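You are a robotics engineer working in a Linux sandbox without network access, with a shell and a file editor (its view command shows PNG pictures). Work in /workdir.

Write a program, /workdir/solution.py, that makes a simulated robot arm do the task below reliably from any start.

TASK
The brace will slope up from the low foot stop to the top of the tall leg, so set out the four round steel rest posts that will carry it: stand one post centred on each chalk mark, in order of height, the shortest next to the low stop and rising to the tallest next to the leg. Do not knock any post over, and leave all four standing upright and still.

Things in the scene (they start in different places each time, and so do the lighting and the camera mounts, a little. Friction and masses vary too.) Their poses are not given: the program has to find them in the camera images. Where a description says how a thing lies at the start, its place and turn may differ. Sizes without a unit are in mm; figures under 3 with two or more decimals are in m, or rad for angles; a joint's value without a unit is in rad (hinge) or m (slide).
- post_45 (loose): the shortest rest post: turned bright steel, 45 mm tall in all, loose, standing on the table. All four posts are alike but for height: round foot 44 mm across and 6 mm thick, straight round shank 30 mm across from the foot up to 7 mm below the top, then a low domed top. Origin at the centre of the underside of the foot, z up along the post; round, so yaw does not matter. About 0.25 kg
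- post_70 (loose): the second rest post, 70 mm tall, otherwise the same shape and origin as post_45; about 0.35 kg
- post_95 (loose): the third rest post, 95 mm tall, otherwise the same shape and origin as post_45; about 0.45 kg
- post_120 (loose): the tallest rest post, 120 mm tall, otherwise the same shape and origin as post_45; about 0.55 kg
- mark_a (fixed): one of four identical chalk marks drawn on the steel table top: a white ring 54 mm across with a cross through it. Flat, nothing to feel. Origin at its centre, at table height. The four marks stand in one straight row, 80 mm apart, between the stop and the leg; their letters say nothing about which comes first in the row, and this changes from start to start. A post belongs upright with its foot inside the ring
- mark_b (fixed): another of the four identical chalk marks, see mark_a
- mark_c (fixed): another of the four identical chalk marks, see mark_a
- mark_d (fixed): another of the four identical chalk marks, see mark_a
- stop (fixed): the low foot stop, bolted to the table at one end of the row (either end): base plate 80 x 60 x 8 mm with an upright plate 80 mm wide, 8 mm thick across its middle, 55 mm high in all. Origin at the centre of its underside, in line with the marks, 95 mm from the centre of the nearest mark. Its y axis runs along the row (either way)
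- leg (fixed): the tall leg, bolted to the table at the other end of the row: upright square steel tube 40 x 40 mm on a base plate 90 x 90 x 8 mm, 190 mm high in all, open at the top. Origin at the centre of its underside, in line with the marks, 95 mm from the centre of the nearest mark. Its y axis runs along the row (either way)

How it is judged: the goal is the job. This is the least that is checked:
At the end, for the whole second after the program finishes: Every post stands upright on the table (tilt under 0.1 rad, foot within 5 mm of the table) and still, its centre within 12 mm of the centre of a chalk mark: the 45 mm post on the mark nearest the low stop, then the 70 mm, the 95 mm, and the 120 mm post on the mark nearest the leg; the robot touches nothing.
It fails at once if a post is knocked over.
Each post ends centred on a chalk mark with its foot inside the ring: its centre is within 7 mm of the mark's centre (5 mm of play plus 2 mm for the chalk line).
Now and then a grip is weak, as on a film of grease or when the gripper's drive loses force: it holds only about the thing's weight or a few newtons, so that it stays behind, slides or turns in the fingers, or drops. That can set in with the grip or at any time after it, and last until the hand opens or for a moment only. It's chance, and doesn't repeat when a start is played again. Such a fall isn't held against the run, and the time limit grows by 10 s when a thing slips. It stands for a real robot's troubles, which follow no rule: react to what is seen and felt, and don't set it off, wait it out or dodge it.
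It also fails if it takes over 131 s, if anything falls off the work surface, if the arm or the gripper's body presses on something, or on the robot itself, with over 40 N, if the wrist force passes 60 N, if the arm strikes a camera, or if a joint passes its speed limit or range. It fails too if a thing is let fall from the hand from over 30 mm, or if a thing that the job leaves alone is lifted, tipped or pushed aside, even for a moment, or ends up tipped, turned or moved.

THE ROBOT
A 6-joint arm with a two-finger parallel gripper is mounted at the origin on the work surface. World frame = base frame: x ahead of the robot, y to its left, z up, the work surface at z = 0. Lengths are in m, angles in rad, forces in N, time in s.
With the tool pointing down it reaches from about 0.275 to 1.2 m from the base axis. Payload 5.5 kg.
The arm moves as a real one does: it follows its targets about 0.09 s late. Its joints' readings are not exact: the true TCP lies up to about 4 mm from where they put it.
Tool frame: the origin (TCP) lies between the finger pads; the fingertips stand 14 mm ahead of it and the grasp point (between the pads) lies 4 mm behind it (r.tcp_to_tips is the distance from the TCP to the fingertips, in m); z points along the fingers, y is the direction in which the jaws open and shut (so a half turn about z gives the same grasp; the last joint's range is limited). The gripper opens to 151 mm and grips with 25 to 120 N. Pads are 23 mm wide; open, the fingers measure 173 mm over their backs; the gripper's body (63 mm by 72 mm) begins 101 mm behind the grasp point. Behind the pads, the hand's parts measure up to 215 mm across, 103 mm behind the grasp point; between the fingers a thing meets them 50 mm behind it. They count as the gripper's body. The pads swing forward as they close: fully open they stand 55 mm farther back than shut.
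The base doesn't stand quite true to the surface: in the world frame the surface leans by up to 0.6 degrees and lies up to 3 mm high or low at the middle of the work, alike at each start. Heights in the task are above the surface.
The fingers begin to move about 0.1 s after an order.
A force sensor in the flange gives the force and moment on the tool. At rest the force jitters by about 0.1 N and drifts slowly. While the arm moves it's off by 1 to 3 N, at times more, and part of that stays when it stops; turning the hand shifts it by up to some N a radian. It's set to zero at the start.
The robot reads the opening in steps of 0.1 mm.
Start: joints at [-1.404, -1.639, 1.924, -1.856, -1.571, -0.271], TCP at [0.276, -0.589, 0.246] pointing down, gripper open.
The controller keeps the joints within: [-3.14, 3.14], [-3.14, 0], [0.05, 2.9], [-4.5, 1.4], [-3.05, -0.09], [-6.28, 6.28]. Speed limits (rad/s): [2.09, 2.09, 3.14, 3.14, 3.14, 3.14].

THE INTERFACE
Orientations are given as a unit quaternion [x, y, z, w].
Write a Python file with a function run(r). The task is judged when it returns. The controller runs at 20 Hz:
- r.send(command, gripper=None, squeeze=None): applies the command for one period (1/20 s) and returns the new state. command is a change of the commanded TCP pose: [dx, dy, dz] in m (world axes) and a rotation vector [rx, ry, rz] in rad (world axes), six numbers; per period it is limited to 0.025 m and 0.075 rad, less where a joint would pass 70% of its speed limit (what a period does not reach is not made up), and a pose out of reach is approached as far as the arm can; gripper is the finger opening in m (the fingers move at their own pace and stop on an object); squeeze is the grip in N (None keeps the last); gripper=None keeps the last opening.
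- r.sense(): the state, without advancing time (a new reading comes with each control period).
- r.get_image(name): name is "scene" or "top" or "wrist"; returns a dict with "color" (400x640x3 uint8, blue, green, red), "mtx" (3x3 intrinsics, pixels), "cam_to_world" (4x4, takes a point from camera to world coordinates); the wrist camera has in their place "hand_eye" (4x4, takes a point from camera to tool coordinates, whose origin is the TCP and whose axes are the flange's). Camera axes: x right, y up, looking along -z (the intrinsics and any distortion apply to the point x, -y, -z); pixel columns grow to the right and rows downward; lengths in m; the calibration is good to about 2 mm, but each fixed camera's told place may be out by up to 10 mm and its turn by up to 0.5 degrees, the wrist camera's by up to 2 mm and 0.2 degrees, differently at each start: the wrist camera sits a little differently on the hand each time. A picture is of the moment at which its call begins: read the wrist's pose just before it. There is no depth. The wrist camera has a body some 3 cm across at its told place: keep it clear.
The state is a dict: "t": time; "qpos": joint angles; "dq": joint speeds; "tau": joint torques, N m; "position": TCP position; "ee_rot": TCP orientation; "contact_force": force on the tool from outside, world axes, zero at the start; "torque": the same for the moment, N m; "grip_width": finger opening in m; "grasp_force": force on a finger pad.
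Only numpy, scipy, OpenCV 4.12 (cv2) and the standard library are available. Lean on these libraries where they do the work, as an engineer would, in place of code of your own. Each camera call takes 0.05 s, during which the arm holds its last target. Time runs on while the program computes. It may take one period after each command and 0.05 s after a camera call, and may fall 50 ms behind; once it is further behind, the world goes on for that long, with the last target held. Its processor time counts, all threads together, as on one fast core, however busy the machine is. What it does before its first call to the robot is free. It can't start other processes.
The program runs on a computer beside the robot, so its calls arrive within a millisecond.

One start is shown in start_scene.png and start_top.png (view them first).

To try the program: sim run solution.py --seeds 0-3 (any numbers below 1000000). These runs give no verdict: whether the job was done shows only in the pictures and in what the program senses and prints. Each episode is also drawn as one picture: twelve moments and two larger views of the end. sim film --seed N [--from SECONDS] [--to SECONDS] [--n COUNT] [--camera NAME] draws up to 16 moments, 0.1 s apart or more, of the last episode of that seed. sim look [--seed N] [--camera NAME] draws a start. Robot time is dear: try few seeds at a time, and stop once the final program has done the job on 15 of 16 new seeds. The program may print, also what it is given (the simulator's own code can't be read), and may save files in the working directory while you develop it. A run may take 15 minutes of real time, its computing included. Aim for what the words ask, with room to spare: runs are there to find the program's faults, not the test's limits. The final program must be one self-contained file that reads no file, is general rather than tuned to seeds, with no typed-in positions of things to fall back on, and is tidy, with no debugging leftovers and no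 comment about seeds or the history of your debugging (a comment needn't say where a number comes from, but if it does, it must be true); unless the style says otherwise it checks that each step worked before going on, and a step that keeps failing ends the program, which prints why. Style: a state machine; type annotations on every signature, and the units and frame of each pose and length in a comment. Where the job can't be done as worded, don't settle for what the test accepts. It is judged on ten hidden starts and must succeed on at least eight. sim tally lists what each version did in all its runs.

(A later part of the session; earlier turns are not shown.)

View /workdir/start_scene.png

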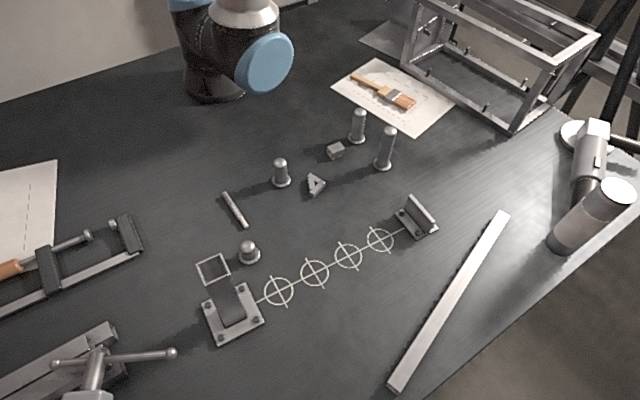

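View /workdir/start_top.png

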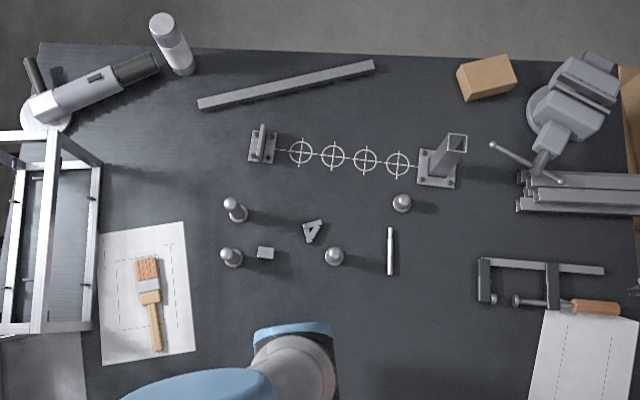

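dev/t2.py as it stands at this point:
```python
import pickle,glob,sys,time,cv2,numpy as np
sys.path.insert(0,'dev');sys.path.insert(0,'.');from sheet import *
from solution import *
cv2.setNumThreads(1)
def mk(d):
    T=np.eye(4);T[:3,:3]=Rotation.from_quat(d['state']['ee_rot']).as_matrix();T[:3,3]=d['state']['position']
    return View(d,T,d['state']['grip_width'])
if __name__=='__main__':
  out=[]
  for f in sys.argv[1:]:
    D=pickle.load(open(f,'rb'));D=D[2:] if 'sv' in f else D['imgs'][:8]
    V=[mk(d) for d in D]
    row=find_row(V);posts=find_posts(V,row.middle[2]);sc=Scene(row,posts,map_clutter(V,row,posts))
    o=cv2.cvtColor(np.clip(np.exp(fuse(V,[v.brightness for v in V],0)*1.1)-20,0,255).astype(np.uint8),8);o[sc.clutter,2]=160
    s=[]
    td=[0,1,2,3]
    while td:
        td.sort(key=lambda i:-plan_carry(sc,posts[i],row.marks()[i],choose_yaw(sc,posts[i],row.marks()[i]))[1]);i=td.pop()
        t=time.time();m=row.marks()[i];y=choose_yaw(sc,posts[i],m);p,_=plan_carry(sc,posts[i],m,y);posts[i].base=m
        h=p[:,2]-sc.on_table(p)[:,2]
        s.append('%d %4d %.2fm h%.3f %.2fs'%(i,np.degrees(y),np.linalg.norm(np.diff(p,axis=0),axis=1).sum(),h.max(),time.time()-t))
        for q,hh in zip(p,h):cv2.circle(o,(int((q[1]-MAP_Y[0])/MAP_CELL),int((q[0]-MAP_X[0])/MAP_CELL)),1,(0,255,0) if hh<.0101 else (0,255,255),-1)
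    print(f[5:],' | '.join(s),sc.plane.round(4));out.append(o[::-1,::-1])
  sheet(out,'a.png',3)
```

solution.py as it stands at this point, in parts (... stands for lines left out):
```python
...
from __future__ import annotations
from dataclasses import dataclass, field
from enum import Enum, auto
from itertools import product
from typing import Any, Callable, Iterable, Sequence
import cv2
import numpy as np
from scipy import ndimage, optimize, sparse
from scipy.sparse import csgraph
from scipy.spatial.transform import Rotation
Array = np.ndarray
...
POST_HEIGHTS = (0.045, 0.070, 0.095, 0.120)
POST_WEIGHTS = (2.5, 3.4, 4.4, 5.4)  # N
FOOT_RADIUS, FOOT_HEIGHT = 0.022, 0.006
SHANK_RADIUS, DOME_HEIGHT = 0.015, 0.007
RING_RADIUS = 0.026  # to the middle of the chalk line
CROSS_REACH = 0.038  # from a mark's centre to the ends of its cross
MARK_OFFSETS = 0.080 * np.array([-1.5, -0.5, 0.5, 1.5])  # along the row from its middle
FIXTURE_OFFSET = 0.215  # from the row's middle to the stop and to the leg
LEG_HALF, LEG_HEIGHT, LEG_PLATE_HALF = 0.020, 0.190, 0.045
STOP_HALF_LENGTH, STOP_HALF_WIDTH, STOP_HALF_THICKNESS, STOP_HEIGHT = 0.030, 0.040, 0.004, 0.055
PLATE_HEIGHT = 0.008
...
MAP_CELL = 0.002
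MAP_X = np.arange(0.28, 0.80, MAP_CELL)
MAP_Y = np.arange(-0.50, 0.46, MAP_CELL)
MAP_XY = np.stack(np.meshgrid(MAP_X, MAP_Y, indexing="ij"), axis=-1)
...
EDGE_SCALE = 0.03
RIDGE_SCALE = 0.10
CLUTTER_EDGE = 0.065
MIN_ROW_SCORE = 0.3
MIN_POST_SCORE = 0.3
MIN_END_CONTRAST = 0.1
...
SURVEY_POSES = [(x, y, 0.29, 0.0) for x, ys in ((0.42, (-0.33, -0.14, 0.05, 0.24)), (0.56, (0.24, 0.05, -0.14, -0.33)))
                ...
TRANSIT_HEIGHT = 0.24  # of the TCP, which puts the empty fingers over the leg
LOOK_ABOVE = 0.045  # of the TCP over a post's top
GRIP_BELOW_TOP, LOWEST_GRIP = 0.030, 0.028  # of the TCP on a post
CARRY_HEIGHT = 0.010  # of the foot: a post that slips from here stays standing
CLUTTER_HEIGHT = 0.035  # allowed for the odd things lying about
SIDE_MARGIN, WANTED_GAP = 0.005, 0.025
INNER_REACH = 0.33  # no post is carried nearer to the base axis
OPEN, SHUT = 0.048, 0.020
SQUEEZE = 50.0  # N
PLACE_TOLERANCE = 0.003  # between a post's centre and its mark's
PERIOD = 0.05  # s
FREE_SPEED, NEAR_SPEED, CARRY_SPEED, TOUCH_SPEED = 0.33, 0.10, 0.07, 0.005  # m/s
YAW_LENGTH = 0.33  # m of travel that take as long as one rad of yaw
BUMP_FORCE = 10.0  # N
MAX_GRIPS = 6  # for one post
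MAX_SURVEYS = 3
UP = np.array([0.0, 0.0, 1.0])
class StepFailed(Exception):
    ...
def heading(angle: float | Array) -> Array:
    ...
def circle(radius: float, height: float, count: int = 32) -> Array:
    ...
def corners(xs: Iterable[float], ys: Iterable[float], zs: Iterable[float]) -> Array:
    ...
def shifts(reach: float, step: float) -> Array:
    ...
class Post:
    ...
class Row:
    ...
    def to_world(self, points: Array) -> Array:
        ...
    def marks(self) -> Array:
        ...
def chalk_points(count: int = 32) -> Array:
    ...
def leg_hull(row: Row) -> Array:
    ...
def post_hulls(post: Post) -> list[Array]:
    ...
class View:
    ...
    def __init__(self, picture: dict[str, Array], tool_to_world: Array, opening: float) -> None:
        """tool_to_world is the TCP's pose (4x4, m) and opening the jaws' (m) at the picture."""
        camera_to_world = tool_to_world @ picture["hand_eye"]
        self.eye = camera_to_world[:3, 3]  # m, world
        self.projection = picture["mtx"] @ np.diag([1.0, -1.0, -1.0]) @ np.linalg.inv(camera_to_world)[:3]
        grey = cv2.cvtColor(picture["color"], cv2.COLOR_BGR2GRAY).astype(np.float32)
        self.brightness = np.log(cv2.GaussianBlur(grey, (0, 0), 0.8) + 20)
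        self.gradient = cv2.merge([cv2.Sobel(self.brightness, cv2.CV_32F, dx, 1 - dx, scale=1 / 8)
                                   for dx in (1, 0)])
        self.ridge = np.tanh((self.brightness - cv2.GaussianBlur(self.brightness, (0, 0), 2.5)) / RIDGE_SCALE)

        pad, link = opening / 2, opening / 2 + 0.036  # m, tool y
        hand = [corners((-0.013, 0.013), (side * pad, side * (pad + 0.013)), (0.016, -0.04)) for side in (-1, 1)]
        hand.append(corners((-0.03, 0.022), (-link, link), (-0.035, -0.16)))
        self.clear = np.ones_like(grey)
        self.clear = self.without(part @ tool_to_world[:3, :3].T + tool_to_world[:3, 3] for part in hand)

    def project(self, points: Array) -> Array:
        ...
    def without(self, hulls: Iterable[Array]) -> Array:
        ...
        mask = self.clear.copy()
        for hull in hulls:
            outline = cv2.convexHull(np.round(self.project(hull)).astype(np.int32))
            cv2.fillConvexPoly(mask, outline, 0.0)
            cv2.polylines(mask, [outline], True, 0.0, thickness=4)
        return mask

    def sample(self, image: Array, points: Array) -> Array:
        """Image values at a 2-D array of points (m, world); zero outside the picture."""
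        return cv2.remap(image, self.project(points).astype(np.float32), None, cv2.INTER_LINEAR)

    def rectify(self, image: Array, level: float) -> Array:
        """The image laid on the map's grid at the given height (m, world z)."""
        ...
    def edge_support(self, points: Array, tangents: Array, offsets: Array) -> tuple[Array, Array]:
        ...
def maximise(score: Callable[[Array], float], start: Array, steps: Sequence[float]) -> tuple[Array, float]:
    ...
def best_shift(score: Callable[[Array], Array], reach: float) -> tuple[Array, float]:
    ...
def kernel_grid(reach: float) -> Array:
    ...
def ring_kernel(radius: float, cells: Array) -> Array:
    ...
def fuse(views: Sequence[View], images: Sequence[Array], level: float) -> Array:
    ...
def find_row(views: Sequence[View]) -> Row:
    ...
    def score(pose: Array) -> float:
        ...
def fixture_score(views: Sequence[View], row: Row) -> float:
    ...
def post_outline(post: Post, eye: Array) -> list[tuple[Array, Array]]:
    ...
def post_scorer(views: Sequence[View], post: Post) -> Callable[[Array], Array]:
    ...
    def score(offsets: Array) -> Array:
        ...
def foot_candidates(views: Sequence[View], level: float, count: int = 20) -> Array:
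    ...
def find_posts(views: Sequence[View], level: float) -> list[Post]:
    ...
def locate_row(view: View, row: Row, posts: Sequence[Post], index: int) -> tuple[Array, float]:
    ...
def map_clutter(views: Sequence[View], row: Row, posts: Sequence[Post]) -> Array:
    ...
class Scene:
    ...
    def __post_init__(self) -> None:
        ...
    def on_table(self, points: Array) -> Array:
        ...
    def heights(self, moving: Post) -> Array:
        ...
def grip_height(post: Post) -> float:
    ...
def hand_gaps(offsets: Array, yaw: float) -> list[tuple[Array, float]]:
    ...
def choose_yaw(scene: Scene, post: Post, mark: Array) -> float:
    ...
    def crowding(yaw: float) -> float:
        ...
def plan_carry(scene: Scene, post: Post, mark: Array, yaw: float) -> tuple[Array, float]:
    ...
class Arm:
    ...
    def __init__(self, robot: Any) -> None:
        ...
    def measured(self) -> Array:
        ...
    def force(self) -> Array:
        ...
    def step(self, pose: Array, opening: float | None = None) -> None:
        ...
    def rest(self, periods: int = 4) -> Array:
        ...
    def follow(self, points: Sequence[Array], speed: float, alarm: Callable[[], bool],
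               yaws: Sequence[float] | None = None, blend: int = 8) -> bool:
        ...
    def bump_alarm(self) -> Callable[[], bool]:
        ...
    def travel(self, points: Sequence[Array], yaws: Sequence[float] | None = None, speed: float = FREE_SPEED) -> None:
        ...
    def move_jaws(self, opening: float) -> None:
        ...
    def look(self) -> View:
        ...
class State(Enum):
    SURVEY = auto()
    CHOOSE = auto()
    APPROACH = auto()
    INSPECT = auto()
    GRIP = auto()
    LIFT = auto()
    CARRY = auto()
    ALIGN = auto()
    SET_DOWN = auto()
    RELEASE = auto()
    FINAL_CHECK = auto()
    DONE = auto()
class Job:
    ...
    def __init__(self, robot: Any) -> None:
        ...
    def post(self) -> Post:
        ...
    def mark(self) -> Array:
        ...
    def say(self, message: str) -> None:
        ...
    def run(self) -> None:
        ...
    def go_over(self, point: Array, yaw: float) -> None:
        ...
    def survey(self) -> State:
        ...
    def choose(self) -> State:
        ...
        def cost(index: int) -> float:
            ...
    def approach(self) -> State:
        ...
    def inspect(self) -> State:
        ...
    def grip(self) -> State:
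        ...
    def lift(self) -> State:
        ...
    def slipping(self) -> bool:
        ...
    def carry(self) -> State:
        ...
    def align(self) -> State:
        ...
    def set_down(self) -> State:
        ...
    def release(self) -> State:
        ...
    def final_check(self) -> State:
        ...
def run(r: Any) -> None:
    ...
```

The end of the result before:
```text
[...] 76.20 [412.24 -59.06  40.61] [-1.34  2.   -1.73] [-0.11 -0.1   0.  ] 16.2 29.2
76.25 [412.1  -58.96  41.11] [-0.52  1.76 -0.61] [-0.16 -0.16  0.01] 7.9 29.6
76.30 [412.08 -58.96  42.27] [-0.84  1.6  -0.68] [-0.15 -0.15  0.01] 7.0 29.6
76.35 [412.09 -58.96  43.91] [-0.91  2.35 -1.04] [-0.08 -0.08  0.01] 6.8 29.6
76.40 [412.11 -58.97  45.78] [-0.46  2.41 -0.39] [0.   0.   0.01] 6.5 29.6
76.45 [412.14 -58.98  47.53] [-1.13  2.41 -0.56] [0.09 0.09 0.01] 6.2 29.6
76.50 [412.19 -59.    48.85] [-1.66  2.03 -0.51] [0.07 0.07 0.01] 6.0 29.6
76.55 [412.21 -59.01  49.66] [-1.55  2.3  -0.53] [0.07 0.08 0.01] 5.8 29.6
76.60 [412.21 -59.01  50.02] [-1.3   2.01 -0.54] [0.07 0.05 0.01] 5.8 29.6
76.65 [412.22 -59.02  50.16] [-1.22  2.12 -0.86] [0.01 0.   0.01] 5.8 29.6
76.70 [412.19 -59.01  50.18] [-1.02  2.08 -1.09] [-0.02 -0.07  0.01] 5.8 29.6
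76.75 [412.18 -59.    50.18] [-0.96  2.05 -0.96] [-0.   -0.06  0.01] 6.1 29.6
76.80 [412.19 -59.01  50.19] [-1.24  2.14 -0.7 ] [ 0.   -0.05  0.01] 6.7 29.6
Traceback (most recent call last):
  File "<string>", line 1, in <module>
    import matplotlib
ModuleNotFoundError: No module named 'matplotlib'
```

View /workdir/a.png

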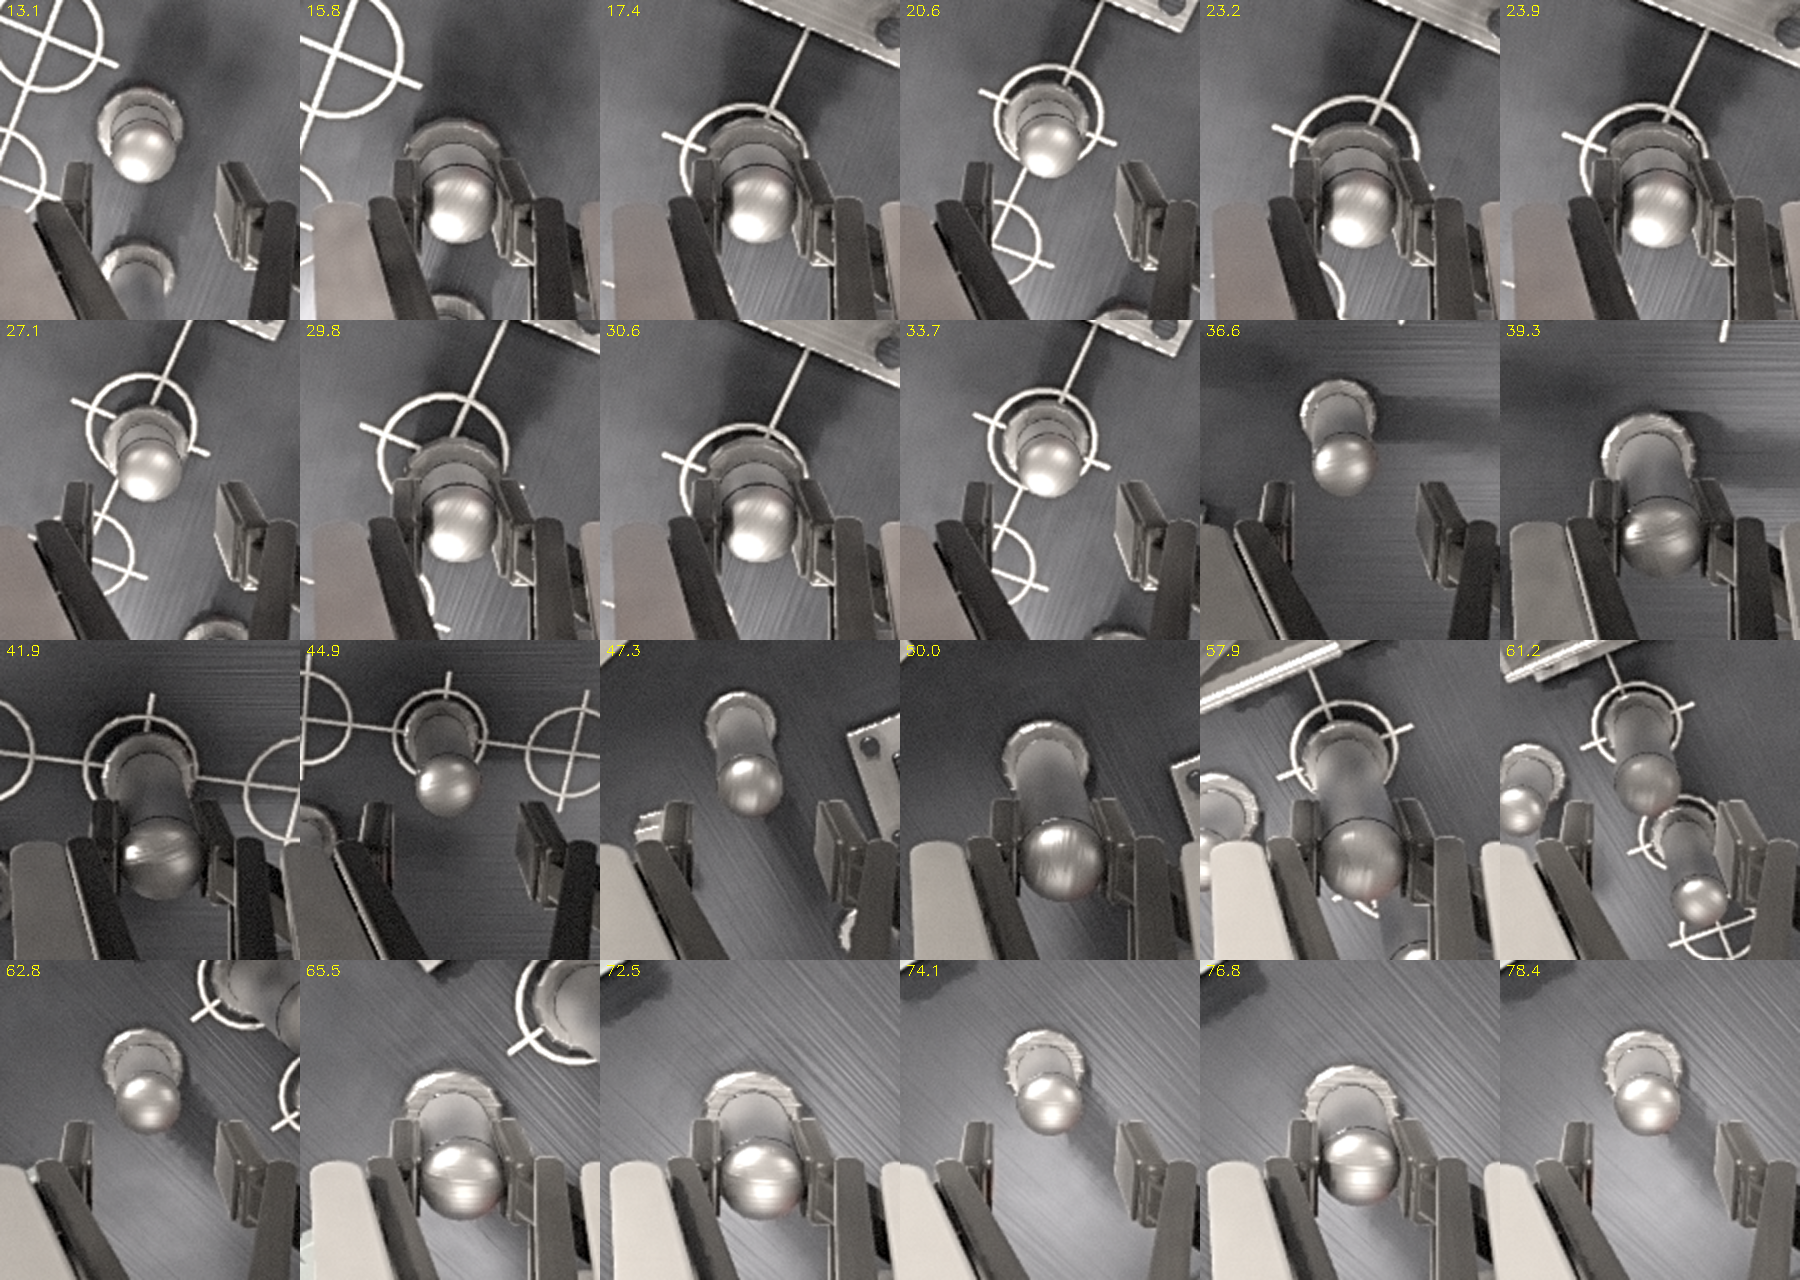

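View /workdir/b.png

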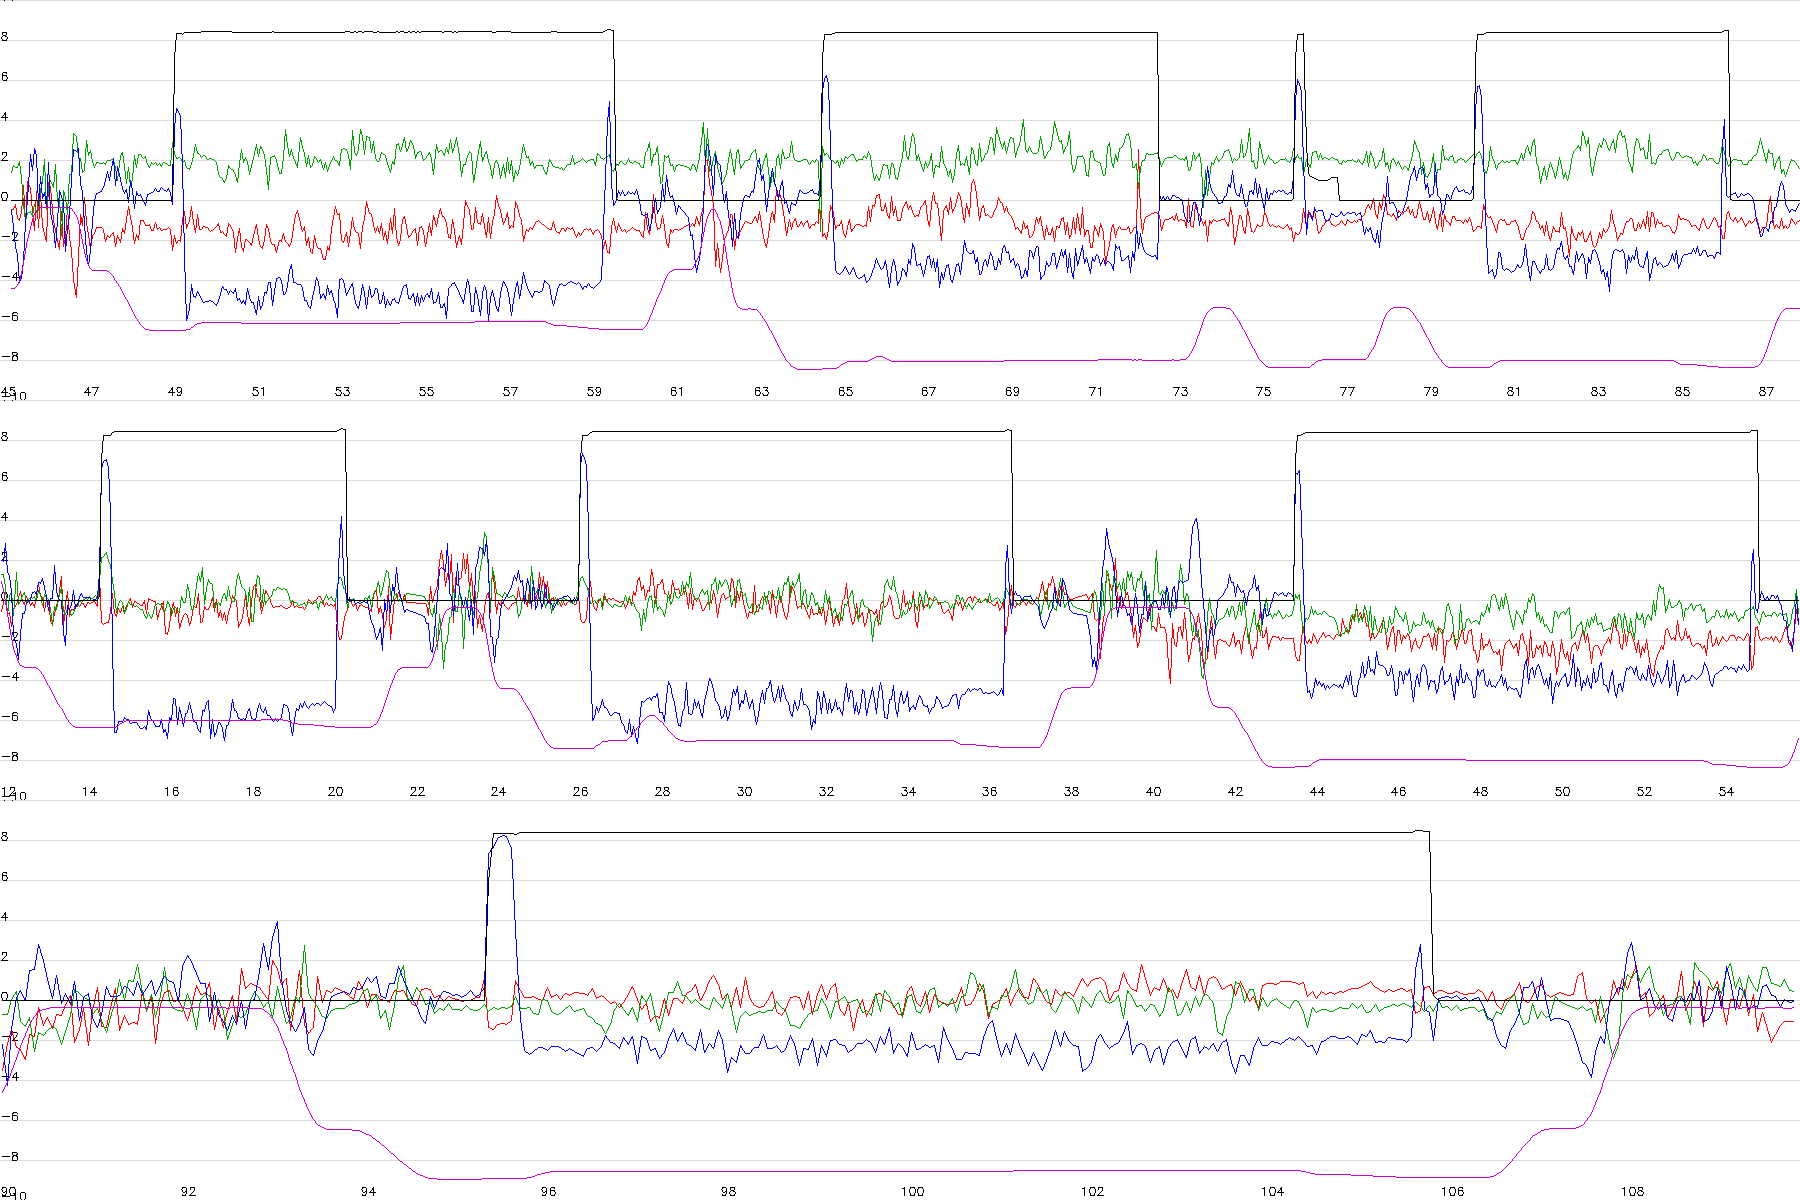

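```bash
cd /workdir; python3 - <<'E'
s=open('dev/part1.py').read()
a=s.index("        pad, link = ");b=s.index("        self.clear = np.ones_like")
s=s[:a]+'''        hand = [corners((-0.03, 0.037), (-0.04, 0.04), (-0.11, -0.16))]  # m, tool: the body, then each finger
        for side in (-1, 1):
            hand.append(corners((-0.012, 0.012), side * (opening / 2 + np.array([0.002, 0.013])), (0.014, -0.04)))
            hand.append(corners((-0.02, 0.02), side * (opening / 2 + np.array([0.006, 0.036])), (-0.035, -0.16)))
'''+s[b:]
s=s.replace('''    def sample(self''','''    def ignore_chalk(self, row: Row) -> None:
        """Wipe out the edges of the chalk lines, which would pass for a post's foot."""
        lines = np.zeros(self.ridge.shape, np.uint8)
        for pixel in np.round(self.project(row.to_world(chalk_points(96)))).astype(int):
            cv2.circle(lines, pixel.tolist(), 2, 1, -1)
        chalk = cv2.dilate(lines & (self.ridge > 0.7), np.ones((5, 5)))
        self.gradient[chalk > 0] = 0

    def sample(self''')
open('dev/part1.py','w').write(s)
E
cat dev/part1.py dev/part2.py > solution.py
cat > dev/t4.py <<'E'
from t2 import *
np.set_printoptions(precision=1,suppress=True)
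I=[]
for f in sys.argv[1:]:
  L=pickle.load(open(f,'rb'));V=[mk(d) for d in L['imgs'][:8]]
  row=find_row(V);posts=find_posts(V,row.middle[2]);sc=Scene(row,posts,None);k=None
  for d in L['imgs'][8:-1]:
    s=d['state'];p=s['position'];z=p[2]-sc.on_table(p)[2];held=s['grip_width']<.035
    if not held:k=int(np.argmin(abs(np.array(POST_HEIGHTS)+LOOK_ABOVE-z)))
    post=Post(POST_HEIGHTS[k],0,sc.on_table(p));
    if held:post.base=p-grip_height(post)*UP
    R=Rotation.from_quat(s['ee_rot']).inv();v=mk(d)
    o0,f0=best_shift(post_scorer([v],post),.008)
    m,cf=locate_row(v,row,[post],k);near=np.linalg.norm((m-p)[:2])<.03
    if near: v.ignore_chalk(Row(row.middle+m-row.marks()[k],row.angle,row.slope))
    o,f1=best_shift(post_scorer([v],post),.008)
    print('%.1f'%s['t'],k,'held' if held else '    ','ring' if near else '    ',R.apply(o0)[:2]*1e3,'%.2f'%f0,R.apply(o)[:2]*1e3,'%.2f'%f1)
    if near:
        im=d['color'].copy();im[v.clear<.5]//=2
        im=cv2.resize(im[135:265,275:395],None,fx=2.5,fy=2.5,interpolation=2);post.base=post.base+o
        for pts,_ in post_outline(post,v.eye):
            for q in (v.project(pts)-(275,135)+.5)*2.5-.5: cv2.circle(im,tuple(np.round(q).astype(int)),1,(0,0,255),-1)
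        cv2.putText(im,'%.1f'%s['t'],(5,15),0,.5,(0,255,255));I.append(im)
sheet(I[::2][:12]+I[1::2][:12],'a.png',6)
E
python3 dev/t4.py data/run_*
```

View /workdir/a.png

```text
13.1 0           [-3. -1.] 0.54 [-3. -1.] 0.54
15.8 0 held      [0.7 1.2] 0.51 [0.7 1.2] 0.51
17.4 0 held ring [0.9 1.3] 0.46 [0.8 0.8] 0.35
20.6 0      ring [1.7 0.5] 0.40 [-0.4  0.1] 0.31
23.2 0 held ring [-1.2  0.7] 0.47 [-0.8  0.8] 0.41
23.9 0 held ring [-0.9  1.2] 0.45 [-1.   0.8] 0.41
27.1 0      ring [-2.3  1.7] 0.48 [-2.   0.7] 0.33
29.8 0 held ring [0.9 1.3] 0.46 [1.  0.9] 0.36
30.6 0 held ring [1.  1.1] 0.46 [1.2 0.9] 0.36
33.7 0      ring [2. 2.] 0.46 [0.  1.5] 0.40
36.6 2           [ 0.4 -0.6] 0.48 [ 0.4 -0.6] 0.48
39.3 2 held      [1.6 1.2] 0.48 [1.6 1.2] 0.48
41.9 2 held ring [1.  0.4] 0.46 [1.6 0.2] 0.37
44.9 2      ring [-0.2  1.2] 0.44 [-0.   1.2] 0.37
47.3 3           [-0.4  2.1] 0.52 [-0.4  2.1] 0.52
50.0 3 held      [0.7 1.9] 0.51 [0.7 1.9] 0.51
57.9 3 held ring [0.9 1.1] 0.39 [1. 1.] 0.30
61.2 3      ring [4.  1.6] 0.32 [0.4 0.7] 0.27
62.8 1           [0.8 1.4] 0.43 [0.8 1.4] 0.43
65.5 1 held      [0.6 2. ] 0.47 [0.6 2. ] 0.47
72.5 1 held      [0.6 2.3] 0.43 [0.6 2.3] 0.43
74.1 1           [0.3 1.1] 0.41 [0.3 1.1] 0.41
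76.8 1 held      [ 3.5 -0.1] 0.30 [ 3.5 -0.1] 0.30
78.4 1           [-0.   0.3] 0.41 [-0.   0.3] 0.41
81.1 1 held      [0.6 2.3] 0.44 [0.6 2.3] 0.44
84.8 1 held ring [0.7 1.3] 0.46 [1. 1.] 0.37
87.8 1      ring [ 1.6 -3.5] 0.33 [-0.8  1.1] 0.27
90.5 1 held ring [-1.7  2.3] 0.42 [-2.1  0.7] 0.33
91.2 1 held ring [-2.1  2.1] 0.45 [-0.4  1.8] 0.34
94.3 1      ring [ 0.4 -3. ] 0.31 [-2.   0.8] 0.29
12.6 3           [-0.3  0.5] 0.49 [-0.3  0.5] 0.49
15.3 3 held      [0.8 0.2] 0.51 [0.8 0.2] 0.51
18.8 3 held ring [1.2 0.7] 0.45 [1.5 0.6] 0.39
21.9 3      ring [-0.1  0.9] 0.47 [-0.4  1.4] 0.39
24.3 2           [-0.   0.4] 0.52 [-0.   0.4] 0.52
27.0 2 held      [1.3 0.5] 0.51 [1.3 0.5] 0.51
35.1 2 held ring [1.6 0.5] 0.44 [1.5 0.2] 0.38
38.2 2      ring [-0.3  1.2] 0.47 [0.3 1.8] 0.37
41.8 1           [0.  1.6] 0.44 [0.  1.6] 0.44
44.5 1 held      [1.  1.7] 0.44 [1.  1.7] 0.44
53.5 1 held ring [-0.3  2.3] 0.41 [-0.2  0.1] 0.30
56.5 1      ring [4.4 0.9] 0.36 [-0.4 -1.1] 0.26
59.2 1 held ring [-4.4  2.3] 0.42 [-4.2  2. ] 0.34
59.9 1 held ring [-4.8  2.1] 0.41 [-3.9  1.3] 0.35
63.1 1      ring [-2.4  2.3] 0.32 [-4.2 -0.1] 0.24
65.9 1 held ring [0.8 2.1] 0.44 [1.2 1.4] 0.34
66.6 1 held ring [1.1 1.9] 0.41 [1.5 1.9] 0.35
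69.7 1      ring [7.3 1.5] 0.34 [ 0.1 -0.5] 0.23
72.4 1 held ring [-5.2  2.1] 0.41 [-5.2  0.9] 0.31
73.2 1 held ring [-6.   0.7] 0.43 [-5.9  1.3] 0.38
76.4 1      ring [-4.3  2.5] 0.33 [-6.1  0.5] 0.27
79.1 1 held ring [1.1 1.2] 0.42 [1.9 1.2] 0.35
79.8 1 held ring [1.8 2. ] 0.39 [1.4 1.3] 0.33
82.9 1      ring [3.1 1.7] 0.33 [ 0.8 -0.7] 0.24
85.6 1 held ring [-6.7  2. ] 0.41 [-5.9  0.9] 0.31
86.4 1 held ring [-6.5  1.2] 0.44 [-6.4  1.4] 0.39
89.6 1      ring [-7.9 -1.2] 0.31 [-7.1  0.2] 0.25
93.7 0           [ 0.4 -0.6] 0.50 [ 0.4 -0.6] 0.50
96.4 0 held      [1.2 4.4] 0.38 [1.2 4.4] 0.38
104.2 0 held ring [1.2 0.6] 0.46 [1.2 0.6] 0.39
107.3 0      ring [3.  0.4] 0.45 [-0.   1.6] 0.32
```

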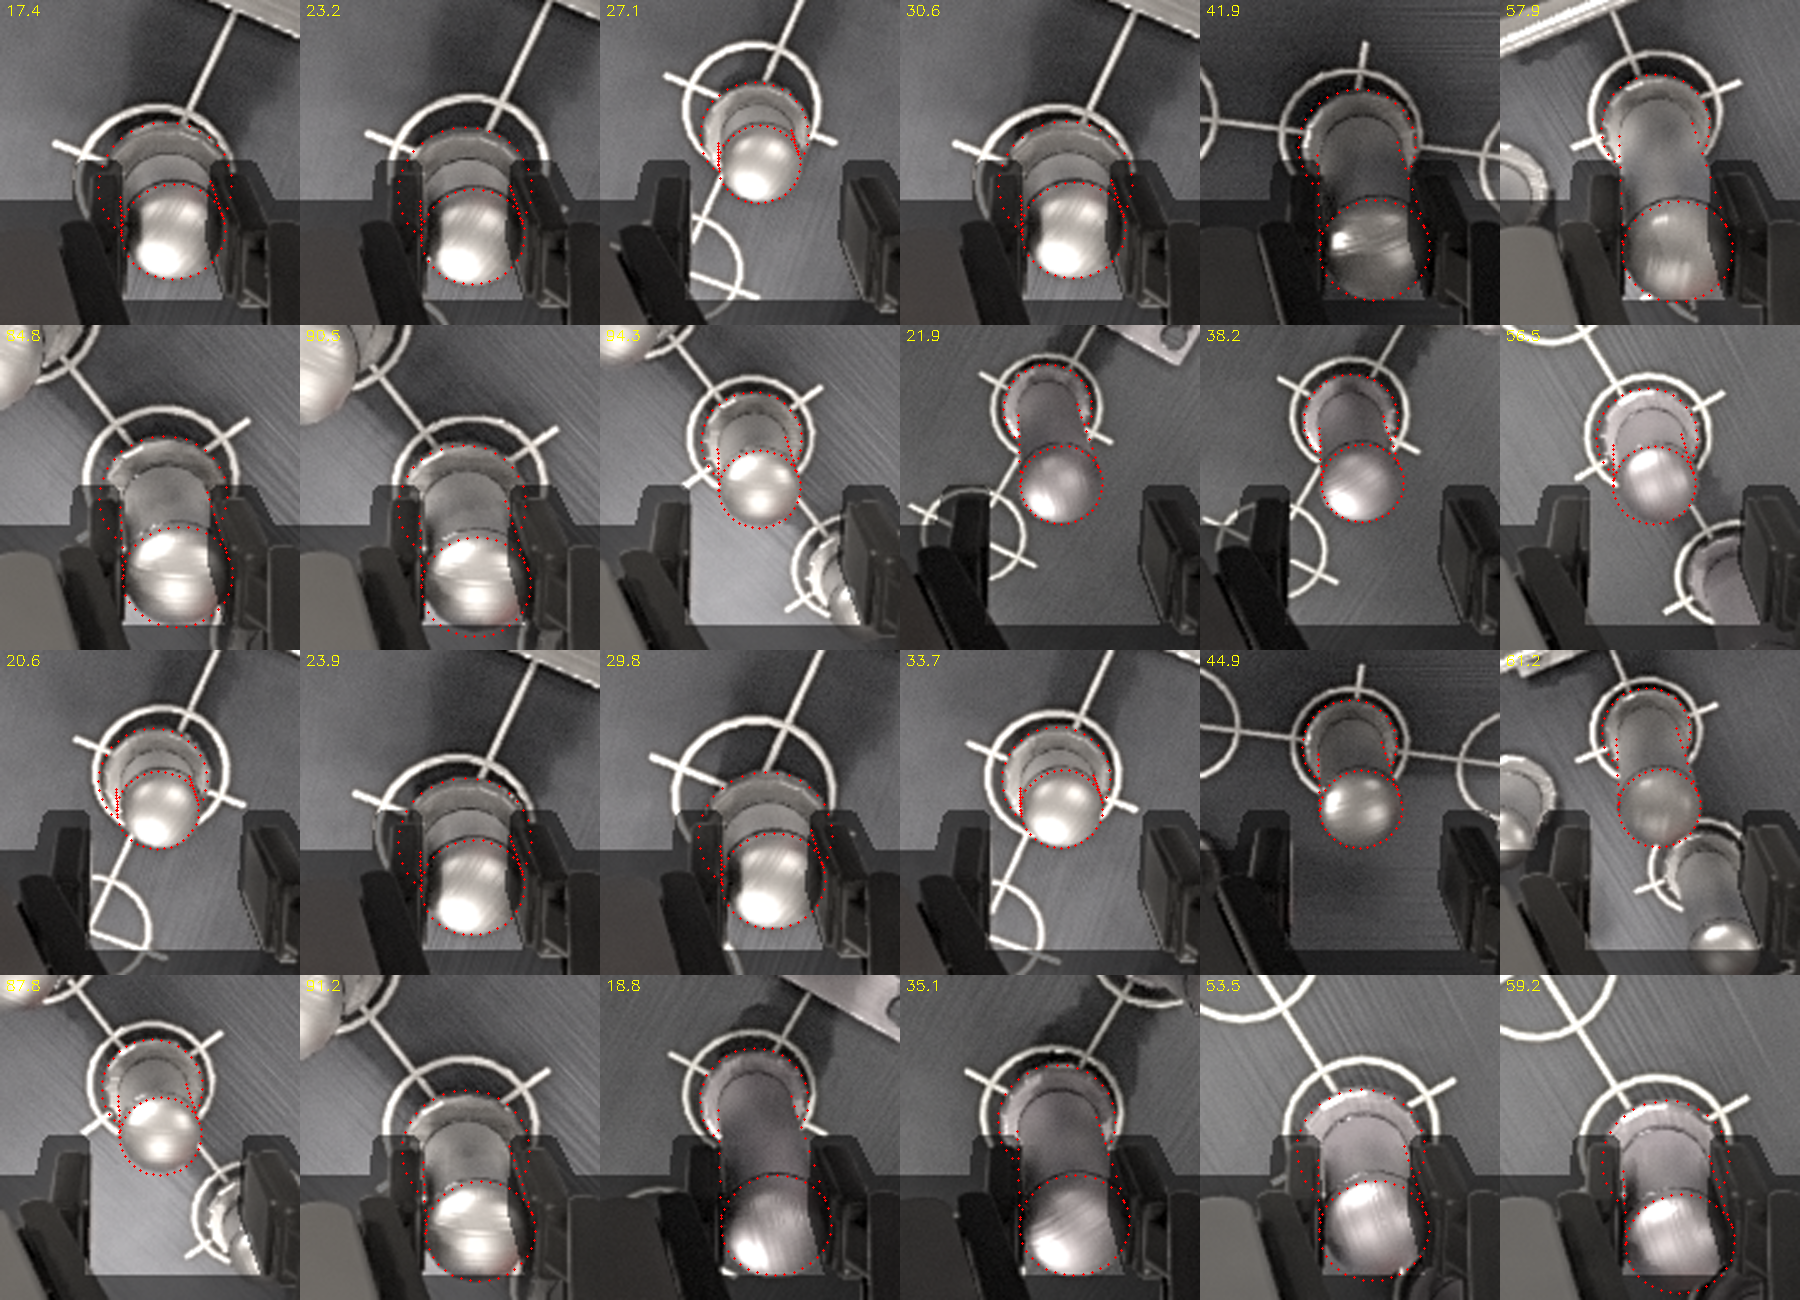

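```bash
cd /workdir; cat > dev/t5.py <<'E'
from t2 import *
import solution as S
np.set_printoptions(precision=1,suppress=True,linewidth=200)
def scorer(v,post,pol,seam,es):
    parts=post_outline(post,v.eye)
    pts,tg=[np.vstack(x) for x in zip(*parts)]
    w=np.concatenate([np.full(len(p[0]),k) for p,k in zip(parts,(1,0,1))])*pol
    s=v.eye-post.base;arc=SHANK_RADIUS*heading(np.arctan2(s[1],s[0])+np.linspace(-1.1,1.1,14))
    sm=post.base+np.vstack([arc+FOOT_HEIGHT*UP,arc+(post.height-DOME_HEIGHT)*UP])
    rd=np.tanh((cv2.GaussianBlur(v.brightness,(0,0),1.5)-v.brightness)/.04)*(v.gradient[...,0]!=0)
    def sc(off):
        al=v.project(pts+1e-3*tg)-v.project(pts);al/=np.linalg.norm(al,axis=1,keepdims=True)
        m=off[:,None]+pts;gx,gy=np.moveaxis(v.sample(v.gradient,m),-1,0)
        n=gx*al[:,1]-gy*al[:,0]
        ex=(np.abs(n)+w*n)/(1+abs(w))-np.abs(gx*al[:,0]+gy*al[:,1]);seen=v.sample(v.clear,m)
        return ((seen*ex/(np.hypot(gx,gy)+es)).sum(1)+seam*v.sample(rd,off[:,None]+sm).sum(1))/(seen.sum(1)+10)
    return sc
cfg=[(0,0,.03),(.5,0,.03),(1,0,.03),(.5,0,.08),(.5,.5,.03),(.5,.5,.08),(.5,1,.08)]
print(cfg)
for f in sys.argv[1:]:
  L=pickle.load(open(f,'rb'));V=[mk(d) for d in L['imgs'][:8]]
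  row=find_row(V);posts=find_posts(V,row.middle[2]);sc=Scene(row,posts,None);k=None
  for d in L['imgs'][8:-1]:
    s=d['state'];p=s['position'];z=p[2]-sc.on_table(p)[2];held=s['grip_width']<.035
    if not held:k=int(np.argmin(abs(np.array(POST_HEIGHTS)+LOOK_ABOVE-z)))
    post=Post(POST_HEIGHTS[k],0,sc.on_table(p));
    if held:post.base=p-grip_height(post)*UP
    R=Rotation.from_quat(s['ee_rot']).inv();v=mk(d)
    m,cf=locate_row(v,row,[post],k);near=np.linalg.norm((m-p)[:2])<.03
    if near: v.ignore_chalk(Row(row.middle+m-row.marks()[k],row.angle,row.slope))
    o=[best_shift(scorer(v,post,*c),.008) for c in cfg]
    print('%5.1f'%s['t'],k,'H' if held else ' ','R' if near else ' ',' | '.join('%4.1f %4.1f %.2f'%(*(R.apply(a)[:2]*1e3),b) for a,b in o))
E
python3 dev/t5.py data/run_*
```

```text
[(0, 0, 0.03), (0.5, 0, 0.03), (1, 0, 0.03), (0.5, 0, 0.08), (0.5, 0.5, 0.03), (0.5, 0.5, 0.08), (0.5, 1, 0.08)]
 13.1 0     -3.0 -1.0 0.54 | -3.0 -1.0 0.52 | -3.0 -1.0 0.51 | -3.0 -1.0 0.41 | -3.3 -0.9 0.63 | -3.0 -1.0 0.52 | -3.3 -0.9 0.64
 15.8 0 H    0.7  1.2 0.51 |  0.7  1.2 0.46 |  0.6  0.2 0.43 |  0.7  1.2 0.36 |  1.1  1.1 0.52 |  1.2  0.9 0.43 |  1.4  1.0 0.55
 17.4 0 H R  0.8  0.8 0.35 |  0.7  0.6 0.33 |  0.7  0.4 0.31 |  0.9  0.6 0.26 |  1.4  1.0 0.39 |  1.4  1.0 0.33 |  1.4  0.8 0.43
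 20.6 0   R -0.4  0.1 0.31 | -0.5  1.1 0.28 | -0.5  2.6 0.28 | -0.4  1.4 0.22 | -0.2  2.2 0.37 | -0.0  1.6 0.32 | -0.0  1.6 0.41
 23.2 0 H R -0.8  0.8 0.41 | -1.0  0.8 0.39 | -1.0  0.8 0.38 | -1.0  0.8 0.30 | -0.7  0.4 0.46 | -0.7  0.4 0.38 | -0.7  0.2 0.47
 23.9 0 H R -1.0  0.8 0.41 | -1.0  0.8 0.38 | -1.0  0.8 0.37 | -1.0  0.8 0.30 | -0.8  0.8 0.45 | -0.8  0.8 0.37 | -0.6  0.9 0.47
 27.1 0   R -2.0  0.7 0.33 | -2.3  1.7 0.32 | -2.3  1.7 0.32 | -2.3  1.7 0.24 | -2.1  1.7 0.41 | -2.1  1.7 0.33 | -1.6  1.4 0.43
 29.8 0 H R  1.0  0.9 0.36 |  1.0  0.9 0.34 |  1.0  0.9 0.32 |  1.0  0.9 0.26 |  1.4  0.8 0.39 |  1.4  0.8 0.33 |  1.6  0.9 0.42
 30.6 0 H R  1.2  0.9 0.36 |  1.2  0.9 0.33 |  1.1  1.1 0.32 |  1.2  0.9 0.27 |  1.6  1.0 0.41 |  1.6  1.0 0.35 |  1.8  0.9 0.46
 33.7 0   R  0.0  1.5 0.40 |  0.0  1.5 0.37 |  0.0  1.5 0.36 |  0.0  1.5 0.29 |  0.0  1.5 0.47 | -0.0  1.6 0.38 | -0.0  1.6 0.48
 36.6 2      0.4 -0.6 0.48 |  0.8 -1.2 0.48 |  0.8 -1.2 0.48 |  0.6 -0.2 0.38 |  0.4 -0.6 0.57 |  0.6 -0.2 0.48 |  0.6 -0.2 0.59
 39.3 2 H    1.6  1.2 0.48 |  1.0  2.2 0.44 |  1.0  2.2 0.42 |  1.0  2.2 0.36 |  0.6  2.0 0.54 |  0.6  2.0 0.46 |  0.4  2.0 0.56
 41.9 2 H R  1.6  0.2 0.37 |  1.6  0.2 0.35 |  1.6  0.2 0.34 |  0.4  2.2 0.25 | -0.0  2.0 0.42 |  0.4  2.2 0.36 |  0.4  2.0 0.47
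 44.9 2   R -0.0  1.2 0.37 | -0.0  1.2 0.36 | -0.0  1.2 0.35 | -0.0  1.4 0.27 | -0.0  1.2 0.44 |  0.2  1.4 0.36 |  0.2  1.4 0.44
 47.3 3     -0.4  2.1 0.52 | -0.2  2.0 0.50 |  0.2  2.4 0.48 | -0.3  2.3 0.39 |  0.4  2.3 0.60 |  0.2  2.4 0.50 |  0.5  2.5 0.61
 50.0 3 H    0.7  1.9 0.51 |  0.7  1.9 0.47 |  0.7  1.9 0.45 |  0.7  1.9 0.37 |  0.9  2.0 0.58 |  0.9  2.0 0.48 |  0.9  2.0 0.60
 57.9 3 H R  1.0  1.0 0.30 |  1.1  4.0 0.26 |  1.1  4.0 0.26 |  0.9  0.8 0.20 |  1.0  3.8 0.30 |  1.8  0.8 0.26 |  2.0  0.7 0.36
 61.2 3   R  0.4  0.7 0.27 |  0.2  0.8 0.23 |  0.2  0.8 0.21 |  0.1  0.9 0.16 |  0.4  0.7 0.29 |  0.7  0.8 0.23 |  1.1  0.7 0.31
 62.8 1      0.8  1.4 0.43 |  0.8  1.4 0.39 |  0.7  1.3 0.37 |  0.8  1.4 0.30 |  0.8  1.4 0.49 |  0.8  1.4 0.40 |  0.8  1.4 0.50
 65.5 1 H    0.6  2.0 0.47 |  0.4  2.1 0.42 |  0.4  2.1 0.39 |  0.4  2.1 0.32 |  0.3  1.1 0.51 |  0.3  1.1 0.42 | -0.1  0.7 0.58
 72.5 1 H    0.6  2.3 0.43 |  0.3  2.0 0.38 |  0.3  2.0 0.36 |  0.3  2.0 0.29 | -0.1  0.7 0.49 | -0.1  0.7 0.41 | -0.1  0.7 0.55
 74.1 1      0.3  1.1 0.41 |  0.1  2.7 0.33 |  0.1  2.7 0.31 |  0.3  1.1 0.25 |  0.1  1.3 0.42 |  0.1  1.3 0.33 |  0.1  1.6 0.42
 76.8 1 H    3.5 -0.1 0.30 |  3.7  0.3 0.26 |  3.7  0.3 0.24 |  3.5  0.4 0.20 |  2.8  0.3 0.30 |  2.1  0.7 0.25 |  2.1  0.7 0.34
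 78.4 1     -0.0  0.3 0.41 | -0.0  0.3 0.34 | -0.0  0.6 0.30 | -0.0  0.3 0.25 | -0.1  0.4 0.42 | -0.1  0.7 0.33 | -0.1  0.7 0.42
 81.1 1 H    0.6  2.3 0.44 |  0.4  2.1 0.38 |  0.4  2.1 0.35 |  0.4  2.1 0.29 | -0.1  0.7 0.48 | -0.1  0.7 0.41 | -0.1  0.7 0.54
 84.8 1 H R  1.0  1.0 0.37 |  0.4  2.1 0.31 |  0.4  2.1 0.29 |  0.4  2.1 0.25 |  0.3  2.0 0.42 |  0.3  2.0 0.35 |  0.3  1.1 0.47
 87.8 1   R -0.8  1.1 0.27 | -1.0  1.0 0.23 | -1.1  0.8 0.21 | -0.8  0.8 0.17 | -0.7  1.0 0.30 | -0.6  1.1 0.25 | -0.3  1.4 0.33
 90.5 1 H R -2.1  0.7 0.33 | -2.3  0.6 0.31 | -2.1  0.4 0.30 | -2.1  0.4 0.24 | -2.1  0.7 0.43 | -2.1  0.7 0.36 | -2.1  0.7 0.48
 91.2 1 H R -0.4  1.8 0.34 | -0.4  1.8 0.30 | -0.4  1.8 0.28 | -0.4  1.8 0.23 | -1.8  1.8 0.40 | -2.1  1.0 0.34 | -2.1  1.0 0.47
 94.3 1   R -2.0  0.8 0.29 | -2.5  0.8 0.24 | -2.7  0.7 0.22 | -2.5  0.8 0.18 | -1.7  0.8 0.32 | -1.6  0.7 0.26 | -1.3  0.7 0.35
 12.6 3     -0.3  0.5 0.49 | -0.7 -0.4 0.48 | -0.7 -0.4 0.48 | -0.2  0.3 0.38 | -0.0  0.4 0.57 | -0.0  0.4 0.47 |  0.0  0.7 0.56
 15.3 3 H    0.8  0.2 0.51 |  0.8  0.2 0.51 |  1.1  0.2 0.51 |  1.1  0.4 0.41 |  1.4  0.4 0.56 |  1.4  0.4 0.47 | -0.9  0.4 0.51
 18.8 3 H R  1.5  0.6 0.39 |  0.9  0.8 0.38 |  0.9  0.8 0.38 |  1.3  0.5 0.30 |  1.5  0.6 0.44 |  1.5  0.6 0.36 | -0.5  1.6 0.41
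 21.9 3   R -0.4  1.4 0.39 | -0.5  1.3 0.38 | -0.5  1.3 0.37 | -0.5  1.3 0.29 |  0.0  1.2 0.44 | -0.3  1.2 0.35 |  0.1  1.0 0.42
 24.3 2     -0.0  0.4 0.52 | -0.1  0.2 0.51 | -0.1  0.2 0.51 | -0.1  0.2 0.40 |  0.1  0.3 0.60 |  0.1  0.3 0.50 |  0.2  0.1 0.59
 27.0 2 H    1.3  0.5 0.51 |  1.4  0.4 0.50 |  1.4  0.4 0.50 |  1.3  0.5 0.40 |  0.6  0.6 0.55 |  0.6  0.6 0.46 |  0.4  0.9 0.56
 35.1 2 H R  1.5  0.2 0.38 |  1.5  0.2 0.37 |  1.5  0.2 0.37 |  1.5  0.2 0.29 |  1.9  0.4 0.42 |  1.9  0.4 0.34 | -0.2  1.1 0.44
 38.2 2   R  0.3  1.8 0.37 |  0.3  1.8 0.37 |  0.2  1.7 0.36 |  0.6  1.3 0.28 |  0.3  1.8 0.43 |  0.6  1.3 0.35 |  0.6  1.3 0.42
 41.8 1      0.0  1.6 0.44 |  0.0  1.6 0.43 |  0.0  1.6 0.42 | -0.1  1.4 0.31 |  0.0  1.6 0.49 | -0.1  1.4 0.38 | -0.1  1.4 0.44
 44.5 1 H    1.0  1.7 0.44 |  1.0  1.7 0.42 |  0.8  0.7 0.41 |  0.8  1.8 0.33 |  0.3  0.5 0.53 |  0.2  0.3 0.43 |  0.0  0.0 0.54
 53.5 1 H R -0.2  0.1 0.30 | -0.1 -0.2 0.30 | -0.1 -0.2 0.30 | -0.2  0.1 0.23 | -0.2  0.4 0.40 | -0.2  0.4 0.34 | -0.7  0.4 0.46
 56.5 1   R -0.4 -1.1 0.26 | -0.9 -1.1 0.23 | -0.9 -1.1 0.22 | -0.9 -1.1 0.17 | -0.9 -1.1 0.29 | -0.8  0.2 0.23 | -0.8  0.2 0.32
 59.2 1 H R -4.2  2.0 0.34 | -4.2  2.0 0.32 | -4.2  2.0 0.32 | -4.2  2.0 0.26 | -4.6  0.4 0.42 | -4.8  0.0 0.36 | -5.1  0.4 0.53
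 59.9 1 H R -3.9  1.3 0.35 | -3.9  1.3 0.33 | -3.9  1.3 0.32 | -3.9  1.3 0.25 | -4.8  0.5 0.41 | -4.8  0.5 0.37 | -5.1 -0.1 0.54
 63.1 1   R -4.2 -0.1 0.24 | -5.5 -1.2 0.22 | -5.7 -1.1 0.22 | -4.7  0.2 0.16 | -5.5 -1.2 0.28 | -5.3  0.0 0.23 | -5.5  0.1 0.30
 65.9 1 H R  1.2  1.4 0.34 |  1.2  1.4 0.31 |  0.3  0.5 0.29 |  1.3  1.8 0.24 |  0.3  0.5 0.43 |  0.3  0.5 0.36 |  0.3  0.5 0.50
 66.6 1 H R  1.5  1.9 0.35 |  1.5  1.9 0.31 |  1.5  1.9 0.29 |  1.3  1.8 0.24 |  0.3  0.5 0.41 |  0.3  0.5 0.35 |  0.3  0.5 0.48
 69.7 1   R  0.1 -0.5 0.23 |  0.1 -0.5 0.20 | -0.9 -1.1 0.19 |  0.2 -0.4 0.15 |  0.2  0.3 0.28 |  0.2  0.3 0.22 |  0.1  0.6 0.31
 72.4 1 H R -5.2  0.9 0.31 | -5.2  2.1 0.30 | -5.2  2.1 0.29 | -5.2  2.1 0.23 | -6.3  0.2 0.38 | -6.2  0.1 0.32 | -6.4  0.0 0.48
 73.2 1 H R -5.9  1.3 0.38 | -6.2  1.3 0.37 | -6.2  1.3 0.36 | -5.9  1.3 0.28 | -6.2  0.1 0.53 | -6.2  0.1 0.46 | -6.2  0.1 0.65
 76.4 1   R -6.1  0.5 0.27 | -6.3 -0.1 0.24 | -6.4 -0.2 0.23 | -6.3 -0.1 0.18 | -6.3  0.2 0.31 | -6.4  0.0 0.25 | -6.4  0.5 0.32
 79.1 1 H R  1.9  1.2 0.35 |  1.9  1.2 0.32 |  1.9  1.2 0.31 |  1.7  1.3 0.24 |  0.6  0.3 0.42 |  0.6  0.3 0.35 |  0.6  0.3 0.46
 79.8 1 H R  1.4  1.3 0.33 |  0.7  1.2 0.31 |  0.7  1.2 0.30 |  1.0  1.3 0.24 |  0.7  1.2 0.41 |  0.7  1.2 0.34 |  0.6  0.6 0.46
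 82.9 1   R  0.8 -0.7 0.24 | -0.6 -1.0 0.20 | -0.9 -1.1 0.20 |  0.1 -0.5 0.15 |  0.1 -0.5 0.27 |  0.2 -0.1 0.22 |  0.3  0.1 0.30
 85.6 1 H R -5.9  0.9 0.31 | -6.0  1.2 0.29 | -6.0  1.2 0.28 | -6.0  1.2 0.21 | -6.5 -0.1 0.41 | -6.9  0.1 0.34 | -7.4  0.4 0.50
 86.4 1 H R -6.4  1.4 0.39 | -6.4  1.4 0.38 | -6.4  1.4 0.37 | -6.4  1.4 0.29 | -7.1  0.4 0.56 | -7.1  0.2 0.49 | -7.1  0.2 0.69
 89.6 1   R -7.1  0.2 0.25 | -7.1  0.2 0.23 | -7.1  0.2 0.22 | -7.1  0.2 0.18 | -7.1  0.2 0.30 | -7.1  0.2 0.24 | -7.2 -0.0 0.31
 93.7 0      0.4 -0.6 0.50 |  0.2 -0.4 0.46 |  0.2 -0.4 0.44 |  0.4 -0.6 0.36 |  0.2 -0.4 0.55 |  0.6 -0.6 0.46 |  0.6 -0.6 0.55
 96.4 0 H    1.2  4.4 0.38 |  0.2  3.8 0.34 |  0.2  3.8 0.34 |  1.0  4.0 0.26 |  1.6  0.8 0.41 |  1.6  0.8 0.34 |  1.8  0.6 0.44
104.2 0 H R  1.2  0.6 0.39 |  1.2  0.6 0.36 |  1.2  0.6 0.35 |  1.2  0.6 0.29 |  1.4  0.6 0.43 |  1.4  0.6 0.36 |  1.6  0.6 0.45
107.3 0   R -0.0  1.6 0.32 | -0.0  1.6 0.29 | -0.0  1.6 0.28 | -0.0  1.6 0.23 | -0.0  1.6 0.37 | -0.0  1.4 0.31 | -0.0  1.4 0.39
```

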